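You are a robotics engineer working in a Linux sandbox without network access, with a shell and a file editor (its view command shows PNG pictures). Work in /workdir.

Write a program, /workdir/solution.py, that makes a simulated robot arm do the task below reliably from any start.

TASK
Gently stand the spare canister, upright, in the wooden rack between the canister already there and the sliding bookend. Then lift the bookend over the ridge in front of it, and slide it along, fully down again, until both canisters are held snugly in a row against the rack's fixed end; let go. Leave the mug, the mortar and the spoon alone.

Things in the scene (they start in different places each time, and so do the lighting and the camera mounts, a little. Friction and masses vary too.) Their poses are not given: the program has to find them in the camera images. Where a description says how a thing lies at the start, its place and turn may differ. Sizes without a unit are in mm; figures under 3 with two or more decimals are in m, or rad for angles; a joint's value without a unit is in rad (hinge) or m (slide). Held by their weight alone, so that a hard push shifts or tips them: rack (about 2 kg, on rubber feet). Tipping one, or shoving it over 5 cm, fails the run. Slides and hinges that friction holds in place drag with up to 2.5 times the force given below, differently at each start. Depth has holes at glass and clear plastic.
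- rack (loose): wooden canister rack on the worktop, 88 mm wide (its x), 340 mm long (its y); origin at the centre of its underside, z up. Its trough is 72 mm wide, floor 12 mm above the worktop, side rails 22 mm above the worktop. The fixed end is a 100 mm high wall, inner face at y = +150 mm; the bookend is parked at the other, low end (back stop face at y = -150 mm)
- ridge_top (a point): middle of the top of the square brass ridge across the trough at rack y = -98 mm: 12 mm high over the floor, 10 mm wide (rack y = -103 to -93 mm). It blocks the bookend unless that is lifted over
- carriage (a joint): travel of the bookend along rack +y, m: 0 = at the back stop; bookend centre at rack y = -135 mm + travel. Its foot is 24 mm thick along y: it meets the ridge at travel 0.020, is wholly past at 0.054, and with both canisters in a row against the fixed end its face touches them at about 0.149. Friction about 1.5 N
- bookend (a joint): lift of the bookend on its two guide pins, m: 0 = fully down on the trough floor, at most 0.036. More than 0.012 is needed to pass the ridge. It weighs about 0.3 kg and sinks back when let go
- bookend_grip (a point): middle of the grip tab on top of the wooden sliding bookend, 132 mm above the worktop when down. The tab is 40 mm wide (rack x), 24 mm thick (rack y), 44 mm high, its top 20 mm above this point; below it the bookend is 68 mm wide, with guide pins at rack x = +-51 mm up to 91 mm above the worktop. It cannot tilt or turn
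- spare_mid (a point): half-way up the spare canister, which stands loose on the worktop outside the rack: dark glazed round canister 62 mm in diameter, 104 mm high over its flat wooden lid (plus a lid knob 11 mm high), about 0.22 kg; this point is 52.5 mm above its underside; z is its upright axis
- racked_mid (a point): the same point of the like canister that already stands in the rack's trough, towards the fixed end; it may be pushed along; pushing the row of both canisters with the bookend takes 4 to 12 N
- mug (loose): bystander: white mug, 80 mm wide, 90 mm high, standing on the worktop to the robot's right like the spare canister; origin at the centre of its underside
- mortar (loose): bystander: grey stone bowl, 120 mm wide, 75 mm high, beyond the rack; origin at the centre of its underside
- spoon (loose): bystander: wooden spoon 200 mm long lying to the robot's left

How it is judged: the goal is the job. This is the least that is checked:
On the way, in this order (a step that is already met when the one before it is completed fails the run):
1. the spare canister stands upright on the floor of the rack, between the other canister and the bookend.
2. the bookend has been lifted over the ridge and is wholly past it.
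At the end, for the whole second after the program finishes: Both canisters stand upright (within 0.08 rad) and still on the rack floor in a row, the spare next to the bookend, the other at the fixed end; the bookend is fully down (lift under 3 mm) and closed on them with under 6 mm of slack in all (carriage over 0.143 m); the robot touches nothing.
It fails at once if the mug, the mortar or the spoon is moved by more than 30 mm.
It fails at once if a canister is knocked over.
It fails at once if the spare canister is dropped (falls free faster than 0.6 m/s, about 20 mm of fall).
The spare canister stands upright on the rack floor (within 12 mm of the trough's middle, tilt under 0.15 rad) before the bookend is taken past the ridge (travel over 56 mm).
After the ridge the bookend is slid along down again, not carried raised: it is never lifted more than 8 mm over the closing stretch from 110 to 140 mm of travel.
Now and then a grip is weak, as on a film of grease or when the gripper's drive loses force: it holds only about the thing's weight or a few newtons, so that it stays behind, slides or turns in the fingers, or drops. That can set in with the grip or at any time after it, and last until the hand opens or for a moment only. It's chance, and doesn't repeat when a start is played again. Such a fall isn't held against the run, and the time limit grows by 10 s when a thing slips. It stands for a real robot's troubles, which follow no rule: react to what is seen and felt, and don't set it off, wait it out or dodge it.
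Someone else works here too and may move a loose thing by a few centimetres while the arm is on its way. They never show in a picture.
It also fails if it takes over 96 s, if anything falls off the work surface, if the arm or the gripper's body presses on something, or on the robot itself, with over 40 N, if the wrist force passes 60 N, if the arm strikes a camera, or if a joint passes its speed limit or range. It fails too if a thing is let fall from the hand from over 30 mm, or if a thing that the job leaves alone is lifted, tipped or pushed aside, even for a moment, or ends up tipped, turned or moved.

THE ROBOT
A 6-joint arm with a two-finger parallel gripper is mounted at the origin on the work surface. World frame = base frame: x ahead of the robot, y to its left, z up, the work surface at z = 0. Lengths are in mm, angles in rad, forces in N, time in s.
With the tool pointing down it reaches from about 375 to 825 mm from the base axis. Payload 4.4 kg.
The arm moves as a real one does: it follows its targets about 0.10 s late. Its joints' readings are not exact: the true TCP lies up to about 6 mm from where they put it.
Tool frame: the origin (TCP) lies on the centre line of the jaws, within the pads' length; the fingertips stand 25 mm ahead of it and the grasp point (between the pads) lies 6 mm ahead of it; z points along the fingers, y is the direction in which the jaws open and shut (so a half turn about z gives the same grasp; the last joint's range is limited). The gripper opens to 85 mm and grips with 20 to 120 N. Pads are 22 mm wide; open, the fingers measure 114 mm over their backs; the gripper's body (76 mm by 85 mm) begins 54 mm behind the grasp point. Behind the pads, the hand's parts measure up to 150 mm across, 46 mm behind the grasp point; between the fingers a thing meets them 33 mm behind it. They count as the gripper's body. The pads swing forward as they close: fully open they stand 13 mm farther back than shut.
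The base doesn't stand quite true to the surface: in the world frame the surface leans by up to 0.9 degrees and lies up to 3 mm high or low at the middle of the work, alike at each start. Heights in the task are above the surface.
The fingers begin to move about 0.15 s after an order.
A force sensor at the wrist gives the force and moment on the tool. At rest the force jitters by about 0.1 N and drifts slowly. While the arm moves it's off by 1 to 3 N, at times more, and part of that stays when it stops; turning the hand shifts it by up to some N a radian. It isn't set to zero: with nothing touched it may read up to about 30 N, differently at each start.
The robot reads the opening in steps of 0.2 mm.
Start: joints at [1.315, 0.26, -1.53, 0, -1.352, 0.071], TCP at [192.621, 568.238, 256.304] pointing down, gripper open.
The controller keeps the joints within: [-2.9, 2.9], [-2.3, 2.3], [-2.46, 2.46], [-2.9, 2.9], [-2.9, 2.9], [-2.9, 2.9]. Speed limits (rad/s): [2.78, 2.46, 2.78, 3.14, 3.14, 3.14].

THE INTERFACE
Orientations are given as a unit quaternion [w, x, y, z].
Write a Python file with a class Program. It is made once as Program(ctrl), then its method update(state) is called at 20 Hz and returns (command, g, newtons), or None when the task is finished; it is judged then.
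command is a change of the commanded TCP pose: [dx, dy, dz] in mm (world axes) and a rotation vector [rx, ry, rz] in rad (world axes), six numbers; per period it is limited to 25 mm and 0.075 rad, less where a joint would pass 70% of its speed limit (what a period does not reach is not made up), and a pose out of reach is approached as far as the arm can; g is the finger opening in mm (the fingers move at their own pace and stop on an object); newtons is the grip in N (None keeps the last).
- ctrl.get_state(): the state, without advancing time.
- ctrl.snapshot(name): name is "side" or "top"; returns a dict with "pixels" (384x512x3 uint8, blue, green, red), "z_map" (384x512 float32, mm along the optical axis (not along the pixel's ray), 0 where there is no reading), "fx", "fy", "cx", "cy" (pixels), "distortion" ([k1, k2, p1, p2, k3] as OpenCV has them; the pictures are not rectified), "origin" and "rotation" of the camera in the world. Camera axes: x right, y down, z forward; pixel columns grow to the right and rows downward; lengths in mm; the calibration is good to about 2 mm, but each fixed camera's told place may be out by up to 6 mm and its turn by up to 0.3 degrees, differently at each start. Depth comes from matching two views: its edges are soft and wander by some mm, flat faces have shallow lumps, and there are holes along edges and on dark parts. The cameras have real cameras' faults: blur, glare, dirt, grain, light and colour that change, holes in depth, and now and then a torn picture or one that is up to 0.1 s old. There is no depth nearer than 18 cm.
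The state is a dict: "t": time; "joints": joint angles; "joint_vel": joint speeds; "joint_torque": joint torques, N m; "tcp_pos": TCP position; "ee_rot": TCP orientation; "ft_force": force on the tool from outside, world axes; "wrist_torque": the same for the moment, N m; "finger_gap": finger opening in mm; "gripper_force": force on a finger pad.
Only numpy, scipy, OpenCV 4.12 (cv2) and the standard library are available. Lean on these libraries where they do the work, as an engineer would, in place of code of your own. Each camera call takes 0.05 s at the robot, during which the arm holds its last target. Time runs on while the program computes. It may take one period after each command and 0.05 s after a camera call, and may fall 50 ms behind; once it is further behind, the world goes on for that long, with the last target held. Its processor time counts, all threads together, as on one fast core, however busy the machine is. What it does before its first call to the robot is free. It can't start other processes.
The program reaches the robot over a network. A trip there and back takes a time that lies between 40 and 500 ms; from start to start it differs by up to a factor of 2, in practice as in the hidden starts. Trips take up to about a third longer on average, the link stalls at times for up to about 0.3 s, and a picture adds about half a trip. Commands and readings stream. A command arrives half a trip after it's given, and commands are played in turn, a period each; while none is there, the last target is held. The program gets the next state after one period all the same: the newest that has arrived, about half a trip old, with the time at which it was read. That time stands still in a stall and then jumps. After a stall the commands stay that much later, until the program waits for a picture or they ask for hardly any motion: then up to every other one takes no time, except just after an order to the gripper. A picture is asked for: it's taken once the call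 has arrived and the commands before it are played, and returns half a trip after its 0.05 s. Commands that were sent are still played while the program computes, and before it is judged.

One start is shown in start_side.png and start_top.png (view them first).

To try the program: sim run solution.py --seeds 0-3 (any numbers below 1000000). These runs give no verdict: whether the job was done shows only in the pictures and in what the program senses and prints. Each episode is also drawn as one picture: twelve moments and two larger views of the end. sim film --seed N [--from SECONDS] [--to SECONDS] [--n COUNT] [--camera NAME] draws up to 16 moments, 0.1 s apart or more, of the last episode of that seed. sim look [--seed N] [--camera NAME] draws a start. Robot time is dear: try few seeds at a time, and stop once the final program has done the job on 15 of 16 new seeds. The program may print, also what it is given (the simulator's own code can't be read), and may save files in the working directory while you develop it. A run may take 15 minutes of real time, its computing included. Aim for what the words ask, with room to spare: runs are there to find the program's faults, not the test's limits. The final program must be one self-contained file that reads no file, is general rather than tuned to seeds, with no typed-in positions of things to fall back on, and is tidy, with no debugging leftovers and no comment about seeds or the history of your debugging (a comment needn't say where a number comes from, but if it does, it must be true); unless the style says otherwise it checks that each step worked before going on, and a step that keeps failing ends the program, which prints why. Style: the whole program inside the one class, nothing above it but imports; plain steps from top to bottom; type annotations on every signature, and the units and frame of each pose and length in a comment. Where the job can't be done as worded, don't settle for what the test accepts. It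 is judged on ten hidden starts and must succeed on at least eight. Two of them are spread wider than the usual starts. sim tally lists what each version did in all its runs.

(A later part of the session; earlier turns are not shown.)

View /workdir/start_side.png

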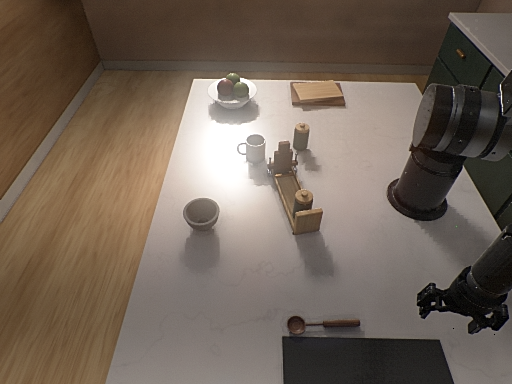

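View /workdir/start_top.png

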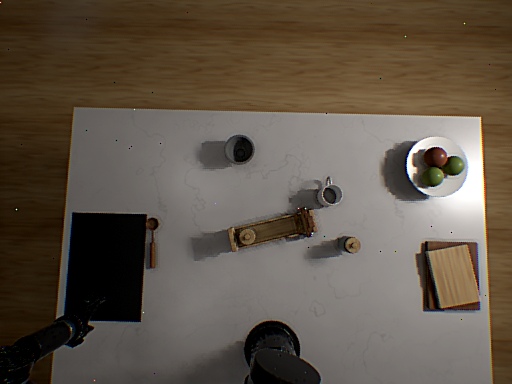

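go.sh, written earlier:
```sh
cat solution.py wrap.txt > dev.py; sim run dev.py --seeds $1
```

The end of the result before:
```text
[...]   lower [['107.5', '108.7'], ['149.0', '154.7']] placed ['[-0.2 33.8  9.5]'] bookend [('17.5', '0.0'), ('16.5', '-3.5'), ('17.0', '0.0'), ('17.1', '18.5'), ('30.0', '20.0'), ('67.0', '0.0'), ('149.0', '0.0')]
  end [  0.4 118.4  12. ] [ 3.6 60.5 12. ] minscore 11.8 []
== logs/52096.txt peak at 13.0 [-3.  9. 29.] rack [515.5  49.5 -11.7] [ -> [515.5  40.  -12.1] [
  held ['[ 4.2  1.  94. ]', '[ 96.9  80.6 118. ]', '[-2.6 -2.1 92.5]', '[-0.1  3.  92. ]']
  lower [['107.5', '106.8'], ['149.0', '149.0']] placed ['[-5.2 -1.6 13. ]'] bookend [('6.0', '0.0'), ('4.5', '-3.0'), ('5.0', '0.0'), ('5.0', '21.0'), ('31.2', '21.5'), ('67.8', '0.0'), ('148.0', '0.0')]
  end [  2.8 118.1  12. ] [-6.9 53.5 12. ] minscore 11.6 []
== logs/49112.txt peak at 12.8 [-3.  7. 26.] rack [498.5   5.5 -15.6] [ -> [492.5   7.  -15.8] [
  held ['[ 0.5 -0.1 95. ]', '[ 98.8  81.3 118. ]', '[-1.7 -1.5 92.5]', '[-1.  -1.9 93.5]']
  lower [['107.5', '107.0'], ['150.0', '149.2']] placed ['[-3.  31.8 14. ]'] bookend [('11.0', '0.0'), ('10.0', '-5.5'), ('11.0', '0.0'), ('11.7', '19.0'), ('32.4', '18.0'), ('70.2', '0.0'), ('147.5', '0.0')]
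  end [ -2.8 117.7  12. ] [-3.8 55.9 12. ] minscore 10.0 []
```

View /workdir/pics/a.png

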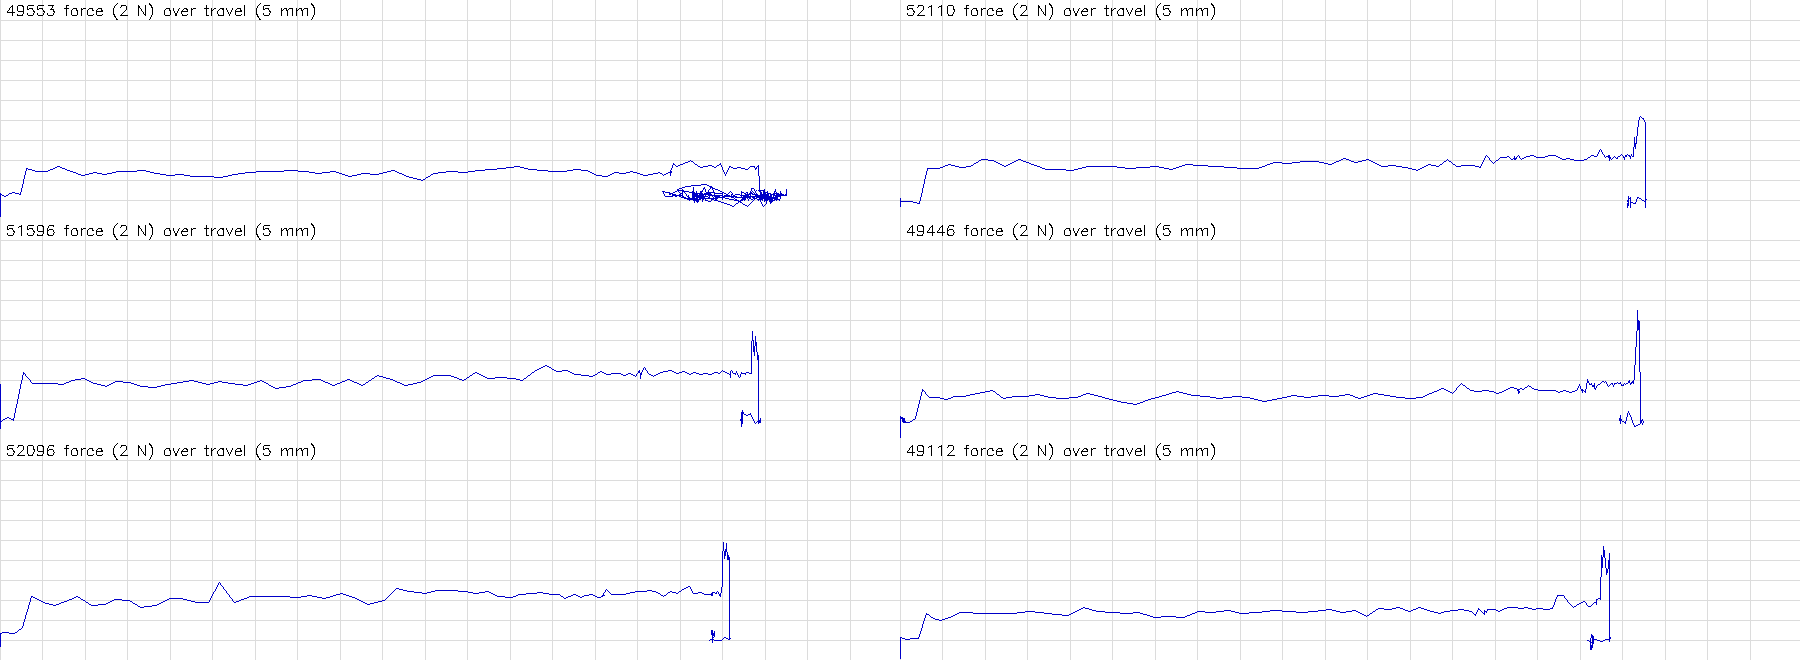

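```bash
cd /workdir; sed -i "s/        if r is None:/        if st['t'] > 93: print('dev cutoff'); r = None\n        if r is None:/" wrap.txt; sh go.sh 7; k=$(ls -tr logs/*.txt | tail -1 | sed 's/logs.//;s/.txt//'); cat logs/$k.txt | head -70; echo;  head -32 logs/52096.txt; echo; head -48 logs/49446.txt; python3 plot.py 52096 5 36; cp pics/v.png pics/b.png;  python3 plot.py $k 5 65
```

View /workdir/pics/v.png

View /workdir/pics/b.png

```text
seed 7: ran (94.6 s, 3.59 s of it while the program computed)
  peaks (forces smoothed over 0.04 s; joint_speed as a share of its limit): {'wrist_N': 16.02, 'joint_speed': 0.49}
  printed:
    Failed to lift the bookend over the ridge: it slips in the jaws.
    Failed to lift the bookend over the ridge: it slips in the jaws.
    dev cutoff
    log 48069
seed 7 drawn, picture: /workdir/pics/film_20_7.png
1 run
2.5 rack [596.5  54.5  -8.7] [14.5  8. ]
2.5 bookend 9.0 0.0 tcp [-478.5  580.9  254.3] [12.7  6.2]
2.5 can [615.1 162.8  12. ] inrack [  2.1 109.9  12. ] tcp-can jaw/perp/z [-424.5  404.6  242.3] [11.8  7.1]
2.5 can [ 404.5 -412.     0. ] inrack [-119.5 -490.1    0. ] tcp-can jaw/perp/z [-213.9  979.4  254.3] [15.2  9.5]
9.3 move True [ 404.5 -412.   150. ] -93.5 err [-1.   1.7 -2. ] dF [ 0.3  0.2 -1. ] gap 85.0
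10.2 wrist [4. 4. 0.] [16.7 10.6]
10.2 can [ 400.5 -415.     0. ] inrack [-119.7 -489.1    0. ] tcp-can jaw/perp/z [ -3.1   3.9 151.1] [14.   8.6]
10.2 rack [592.   51.   -8.3] [14.2  7.9]
12.7 move True [ 400.5 -415.    95. ] -93.5 err [-0.5 -0.1  1.2] dF [0.2 0.  0. ] gap 85.0
13.5 jaws 61.2 20.1 dF [-2.4 -1.9 16.4]
14.6 move True [ 400.5 -415.   111. ] -93.5 err [0.  0.1 1.2] dF [  2.2   1.8 -18.5] gap 61.2
15.5 can [ 400.2 -415.6   14.6] inrack [-122.6 -489.3   14.6] tcp-can jaw/perp/z [-0.5  0.5 97.5] [12.9  8.1]
20.7 move True [432.  60. 111.] -93.8 err [ 0.2 -0.1  0.6] dF [-0.  -0.1  0.1] gap 61.2
23.1 move True [502.   92.3 111. ] -155.3 err [ 1.1  1.  -2.1] dF [-0.3  0.5 -0.2] gap 61.2
24.7 move True [502.   92.3 129. ] -188.3 err [-0.5  0.5  1.8] dF [-0.4  0.1 -0.3] gap 61.2
25.6 wrist [-2.   0.5  0. ] [18.7 12. ]
25.6 rack [594.5  49.5  -8.9] [14.6  8.4]
25.6 can [613.4 157.6  12. ] inrack [  2.1 109.7  12. ] tcp-can jaw/perp/z [101.1  80.1 117.3] [12.5  7.2]
25.6 can [500.4  95.9  37.8] inrack [-100.1   31.4   37.8] tcp-can jaw/perp/z [-1.9  2.8 91.5] [18.  11.9]
28.2 move True [599.4  73.4 129. ] -188.9 err [0.2 0.3 0.4] dF [ 0.3  0.2 -0.1] gap 61.2
29.1 wrist [-1.5  2.5  0. ] [12.7  7.5]
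29.1 rack [596.5  48.   -9.2] [11.8  7.3]
29.1 can [600.2  74.2  35.4] inrack [-0.6 26.4 35.4] tcp-can jaw/perp/z [ 0.4  0.6 94. ] [14.6  8.4]
30.7 move True [600.4  74.5 111. ] -188.9 err [0.3 0.2 0.8] dF [ 0.3  0.1 -0.1] gap 61.2
32.6 lower 107.5 107.8 [600.4  74.5 107.8] err [0.2 0.4 0. ] dF [-0.9  1.2  7.5]
33.2 jaws 84.8 0.0 dF [ 1.  -1.1 -5.2]
34.5 move True [600.4  74.5 172. ] -188.9 err [1.3 0.5 2.7] dF [ 0.  -0.2 -0.3] gap 85.0
35.4 rack [597.  48.  -9.] [12.2  7.4]
35.4 can [599.4  72.8  13.5] inrack [-1.5 24.9 13.5] tcp-can jaw/perp/z [ -1.5  -2.3 159.4] [12.1  7.2]
38.3 move True [577.2 -76.4 205. ] -99.1 err [0.7 1.9 2.2] dF [-0.5 -0.4 -0.4] gap 85.0
39.2 wrist [ 2.  -1.5  0. ] [19.2 12.7]
39.2 rack [595.  49.  -9.] [14.1  7.8]
39.2 bookend 10.0 0.5 tcp [  2.2   9.  205.8] [12.4  5.9]
39.2 bookend 10.0 0.0 tcp [  2.2   9.  205.8] [12.4  5.9]
41.3 move True [575.3 -74.4 149. ] -99.1 err [-0.3  0.2  0.7] dF [-0.2 -0.3  0.1] gap 54.0
42.1 jaws 23.6 26.0 dF [-0.4  0.9  8.2]
43.6 move True [576.6 -74.5 171. ] -99.1 err [-1.2  0.1  0.1] dF [ -4.   -0.2 -12.2] gap 23.6
44.6 rack [595.   48.5  -8.9] [14.1  7.8]
44.6 bookend 10.7 22.5 tcp [  0.5  10.7 172. ] [11.3  5.8]
45.9 move True [578.7 -52.7 170. ] -99.1 err [ 0.1 -0.2  2.1] dF [ 8.4 -4.8  0.4] gap 23.6
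46.8 rack [594.5  49.   -8.9] [14.3  8.1]
46.8 bookend 32.5 7.0 tcp [  0.2  32.5 172.1] [12.   5.7]
47.2 move True [578.7 -52.7 170. ] -99.1 err [0.2 0.4 2.1] dF [ 0.2 -0.2 -0.1] gap 23.6
55.2 lower 173.0 169.1 [578.7 -52.7 169.1] err [ 1.1  0.4 -0. ] dF [-9.5  1.4  0.3]
55.7 jaws 28.8 0.0 dF [2.9 1.6 1.4]
56.9 move True [578.7 -52.7 205. ] -99.1 err [2.3 0.8 3.3] dF [2.8 1.2 1.7] gap 29.0
57.1 move True [578.7 -52.2 205. ] -98.9 err [1.1 0.3 1.2] dF [-0.1 -0.1 -0.2] gap 29.0
58.0 wrist [0. 0. 0.] [19.  12.5]
58.0 rack [595.5  49.   -8.9] [14.2  7.9]
58.0 bookend 31.5 10.5 tcp [ -0.9  32.7 205.3] [11.9  5.3]
58.0 bookend 31.5 12.0 tcp [ -0.9  32.7 205.3] [11.9  5.3]
59.8 move True [579.6 -53.2 161. ] -98.9 err [-0.5  0.4 -0.2] dF [-0.3 -0.2 -0.2] gap 54.0
60.6 jaws 23.6 24.3 dF [0.3 5.6 9.2]
61.9 move True [580.3 -53.1 171. ] -98.9 err [-2.6  0.3 -3.3] dF [  4.1  -5.2 -12.6] gap 23.6
62.8 rack [595.   49.   -8.5] [14.3  7.9]
62.8 bookend 31.8 8.5 tcp [ -0.   31.8 171.2] [11.7  5.7]
63.2 move True [580.3 -53.1 171. ] -98.9 err [-0.6  0.1  0.2] dF [-9.7  0.4  0.2] gap 23.6
71.2 lower 171.5 171.3 [580.3 -53.1 171.2] err [-0.6  0.1  0. ] dF [-9.6  0.2  0.1]
71.7 jaws 28.8 0.0 dF [ 2.8 -0.4  1.8]
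72.9 move True [580.3 -53.1 205. ] -98.9 err [ 2.4 -0.1  3.9] dF [ 2.8 -0.3  1.4] gap 29.0
73.2 move True [579.8 -53.1 205. ] -98.5 err [ 1.1 -0.1  0.8] dF [-0.3  0.2  0.2] gap 29.0
74.1 wrist [0.5 0.5 0. ] [18.7 12. ]
74.1 rack [594.5  48.   -8.7] [14.5  8. ]
74.1 bookend 32.8 2.5 tcp [  0.3  32.7 204.4] [11.9  5.2]
74.1 bookend 32.8 0.0 tcp [  0.3  32.7 204.4] [11.9  5.2]
76.1 move True [579.1 -53.  149. ] -98.7 err [-0.2  0.7  0.7] dF [-0.1 -0.2 -0.1] gap 54.0
76.9 jaws 23.8 23.9 dF [-2.1 -5.3  8. ]
78.4 move True [580.2 -53.  171. ] -98.7 err [-1.6  0.3 -1.1] dF [ -2.1   5.1 -11.3] gap 23.8
79.3 rack [593.5  48.   -9.2] [14.2  7.8]
79.3 bookend 33.4 31.0 tcp [  2.4  33.4 171.5] [10.9  5.5]

2.0 rack [515.5  49.5 -11.7] [13.5  7.7]
2.0 bookend 6.0 0.0 tcp [-424.5  576.8  250.6] [16.1 10.1]
2.0 can [534.  129.8  12. ] inrack [ 1.8 82.4 12. ] tcp-can jaw/perp/z [-344.5  438.5  238.6] [13.6  7. ]
2.0 can [ 385.  -325.5    0. ] inrack [ -51.6 -393.7    0. ] tcp-can jaw/perp/z [-195.5  893.8  250.6] [16.  10.1]
8.0 move True [ 385.  -325.5  150. ] -83.1 err [-1.   1.1 -0.6] dF [-0.  -0.   0.4] gap 85.0
8.7 wrist [ 1.  12.5  0. ] [19.8 13.3]
8.7 can [ 384.5 -336.     0. ] inrack [ -51.5 -391.6    0. ] tcp-can jaw/perp/z [-10.5   2.1 151.1] [15.4  9.8]
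9.5 move True [ 384.5 -336.   150. ] -83.1 err [ 1.5 -1.6  1.5] dF [-0.1 -0.3 -0.4] gap 85.0
10.2 wrist [ 2.  -1.5  0. ] [19.5 13.3]
10.2 can [ 382.  -334.5    0. ] inrack [ -52.  -391.7    0. ] tcp-can jaw/perp/z [  2.5   2.  149.9] [15.5  9.8]
10.2 rack [513.   38.  -11.9] [13.7  7.8]
12.5 move True [ 382.  -334.5   95. ] -83.1 err [0.1 0.8 0.5] dF [0.  0.3 0.1] gap 85.0
13.2 jaws 61.4 19.4 dF [-0.6  2.8 21.8]
14.2 move True [ 382.  -334.5  111. ] -83.1 err [ 0.  -0.2  1.4] dF [  0.4  -3.1 -24. ] gap 61.2
14.9 can [ 380.6 -330.3   18.3] inrack [ -53.5 -387.7   18.3] tcp-can jaw/perp/z [ 4.2  1.  94. ] [14.  9.]
18.0 move True [352. -68. 111.] -83.6 err [0.2 0.3 0.6] dF [ 0.3  0.1 -0.1] gap 61.2
20.4 move True [420.1  58.  111. ] -118.4 err [0.  0.3 0.1] dF [0.4 0.5 0.7] gap 61.2
23.0 move True [420.1  58.  129. ] -191.9 err [1.8 0.9 3. ] dF [-0.1  0.1  0.8] gap 61.2
23.7 wrist [-2.  1.  0.] [20.8 14.1]
23.7 rack [514.5  37.  -12.1] [13.3  7.4]
23.7 can [532.3 117.6  12. ] inrack [ 0.5 82.5 12. ] tcp-can jaw/perp/z [ 96.9  80.6 118. ] [12.9  7.1]
23.7 can [417.9  57.2  37.5] inrack [-98.7  -0.5  37.5] tcp-can jaw/perp/z [-2.6 -2.1 92.5] [15.8  9.5]
26.2 move True [515.6  38.6 129. ] -192.1 err [0.1 0.3 0.4] dF [0.3 0.1 0.1] gap 61.2
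26.9 wrist [-0.5 -2.5  0. ] [18.  11.8]
26.9 rack [514.5  40.  -11.9] [11.6  6.6]
26.9 can [516.3  41.9  37.5] inrack [ 1.4  2.2 37.5] tcp-can jaw/perp/z [-0.1  3.  92. ] [13.7  7.9]
28.4 move True [513.8  37.2 111. ] -192.1 err [-0.3  0.1  0.5] dF [-0.3 -0.   0.1] gap 61.2
30.5 lower 107.5 106.8 [513.8  37.2 106.8] err [ 0.4  0.2 -0. ] dF [-0.7  0.8 10.3]
31.1 jaws 85.0 0.0 dF [ 0.5 -0.7 -8.1]
32.4 move True [513.8  37.2 172. ] -192.1 err [1.1 0.6 2.7] dF [-0.1 -0.3 -0.5] gap 85.0
33.0 rack [515.   39.5 -11.9] [11.6  6.7]
33.0 can [509.6  39.   13. ] inrack [-5.2 -1.6 13. ] tcp-can jaw/perp/z [ -4.9   0.3 159.7] [12.8  7.2]

1.5 rack [500.5 -17.5   9.2] [14.7  8.4]
1.5 bookend 17.5 0.0 tcp [-212.7  762.5  252.3] [17.  10.9]
1.5 can [483.9  95.7  12. ] inrack [  1.8 114.4  12. ] tcp-can jaw/perp/z [-294.1  472.1  240.3] [12.9  8.2]
1.5 can [ 609.5 -220.5    0. ] inrack [  75.  -217.9    0. ] tcp-can jaw/perp/z [-419.7  788.2  252.3] [17.7 11.2]
7.6 move True [ 609.5 -220.5  150. ] -136.9 err [-1.5  0.9 -2.3] dF [-0.3  0.   0.1] gap 85.0
8.2 wrist [ 5. 19.  0.] [21.7 15.4]
8.2 can [ 585.5 -248.     0. ] inrack [  54.9 -223.2    0. ] tcp-can jaw/perp/z [-36.1  -4.8 149.9] [17.3 11.5]
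9.3 move True [ 585.5 -248.   150. ] -150.2 err [ 1.1 -1.   3.2] dF [0.2 0.1 0.1] gap 85.0
9.9 wrist [ 0. -2.  0.] [21.3 15.1]
9.9 can [ 585.5 -246.5    0. ] inrack [  54.8 -223.7    0. ] tcp-can jaw/perp/z [  1.1   1.8 151.2] [17.3 11.3]
9.9 rack [496.5 -34.5   9.2] [14.4  8.4]
11.9 move True [ 585.5 -246.5   95. ] -150.2 err [-0.   0.8  0.4] dF [-0.1 -0.1  0.1] gap 85.0
12.6 jaws 61.2 20.7 dF [ 1.1  1.9 12.6]
13.6 move True [ 585.5 -246.5  111. ] -150.2 err [0.5 0.5 1.8] dF [ -1.2  -1.9 -15.1] gap 61.2
14.1 can [ 586.8 -246.7   14.5] inrack [  55.  -223.9   14.5] tcp-can jaw/perp/z [ 0.9 -0.5 98.5] [15.6 10. ]
16.1 move True [ 720. -180.  111.] -153.7 err [ 0.4  0.3 -0.7] dF [0.2 0.1 0.3] gap 61.2
20.6 move True [585.1  12.7 111. ] -55.0 err [0.2 0.2 0.8] dF [0.1 0.1 0.3] gap 61.2
22.9 move True [585.1  12.7 129. ] 9.2 err [1.2 1.  3.2] dF [-0.2 -0.1 -0.5] gap 61.2
23.4 wrist [-1.5 -1.   0. ] [18.7 12.7]
23.4 rack [492.5 -33.5   7.1] [13.6  7.8]
23.4 can [479.3  80.5  12. ] inrack [  1.1 114.7  12. ] tcp-can jaw/perp/z [ 93.8 -83.  117.5] [14.4  8.5]
23.4 can [584.2  21.1  34. ] inrack [97.8 42.8 34. ] tcp-can jaw/perp/z [-0.2 -7.6 95.5] [16.4  9.9]
25.7 move True [489.2  -9.4 129. ] 7.1 err [0.1 0.7 0.7] dF [ 0.  -0.   0.2] gap 61.2
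26.2 wrist [ 1. -1.  0.] [17.7 11.4]
26.2 rack [497. -32.   9.] [12.8  8.2]
26.2 can [488.3  -0.7  34.4] inrack [-3.7 32.3 34.4] tcp-can jaw/perp/z [-0.1 -8.6 95.5] [17.2 11.5]
27.8 move True [493.   -8.4 111. ] 7.1 err [0.1 0.1 0.7] dF [-0.1  0.2 -0.3] gap 61.2
29.2 lower 107.5 108.7 [493.   -8.4 108.7] err [ 0.2  0.3 -0. ] dF [-0.9  1.6  5.3]
29.7 jaws 84.6 0.0 dF [ 1.  -1.5 -2.6]
30.9 move True [493.   -8.4 172. ] 7.1 err [1.  0.3 1.7] dF [-0.   0.1  0.1] gap 85.0
31.4 rack [497.5 -33.    9.2] [11.8  7.2]
31.4 can [491.9   0.3   9.5] inrack [-0.2 33.8  9.5] tcp-can jaw/perp/z [  0.9  -8.6 163.4] [14.9  8.9]
34.2 move True [ 516.4 -149.   205. ] -80.8 err [0.3 1.9 1.2] dF [-0.4 -0.3  0.2] gap 85.0
34.7 wrist [1. 3. 0.] [19.9 13.3]
34.7 rack [496. -35.   9.] [14.1  8. ]
34.7 bookend 16.5 -3.5 tcp [  2.7  19.5 206.1] [16.7 10.5]
34.7 bookend 17.0 0.0 tcp [  2.7  19.5 206.1] [16.4 10.3]
36.6 move True [ 514.6 -151.5  149. ] -81.0 err [-0.3  0.2  0.5] dF [-0.6 -0.7 -0. ] gap 54.0
37.3 jaws 23.6 24.7 dF [0.6 0.6 7.3]
38.7 move True [ 515.6 -151.8  171. ] -81.0 err [-1.6 -0.1 -1. ] dF [ -6.2   0.9 -10.5] gap 23.6
39.2 rack [495.5 -35.5   9. ] [14.   7.9]
39.2 bookend 17.1 18.5 tcp [  0.   17.1 170.3] [15.6  9.6]
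40.5 move True [ 511.4 -136.9  169.5] -81.0 err [ 0.3 -0.7  2.5] dF [11.3 -2.1  1. ] gap 23.6
41.0 rack [497.  -33.5   8.9] [14.1  8.1]
41.0 bookend 30.0 20.0 tcp [ -1.8  30.  170.4] [14.9  9.5]
42.8 move True [ 506.6 -101.1  170.5] -81.0 err [-0.2  0.3  0.6] dF [-8.2 -1.5 -0.9] gap 23.6
44.6 move True [ 506.6 -101.1  152.5] -81.0 err [1.1 0.3 4.4] dF [-4.3  2.2  0.5] gap 23.6
52.6 lower 149.0 154.7 [ 506.6 -101.1  154.7] err [ 1.7  0.2 -0. ] dF [-5.2  2.8  0.5]
```

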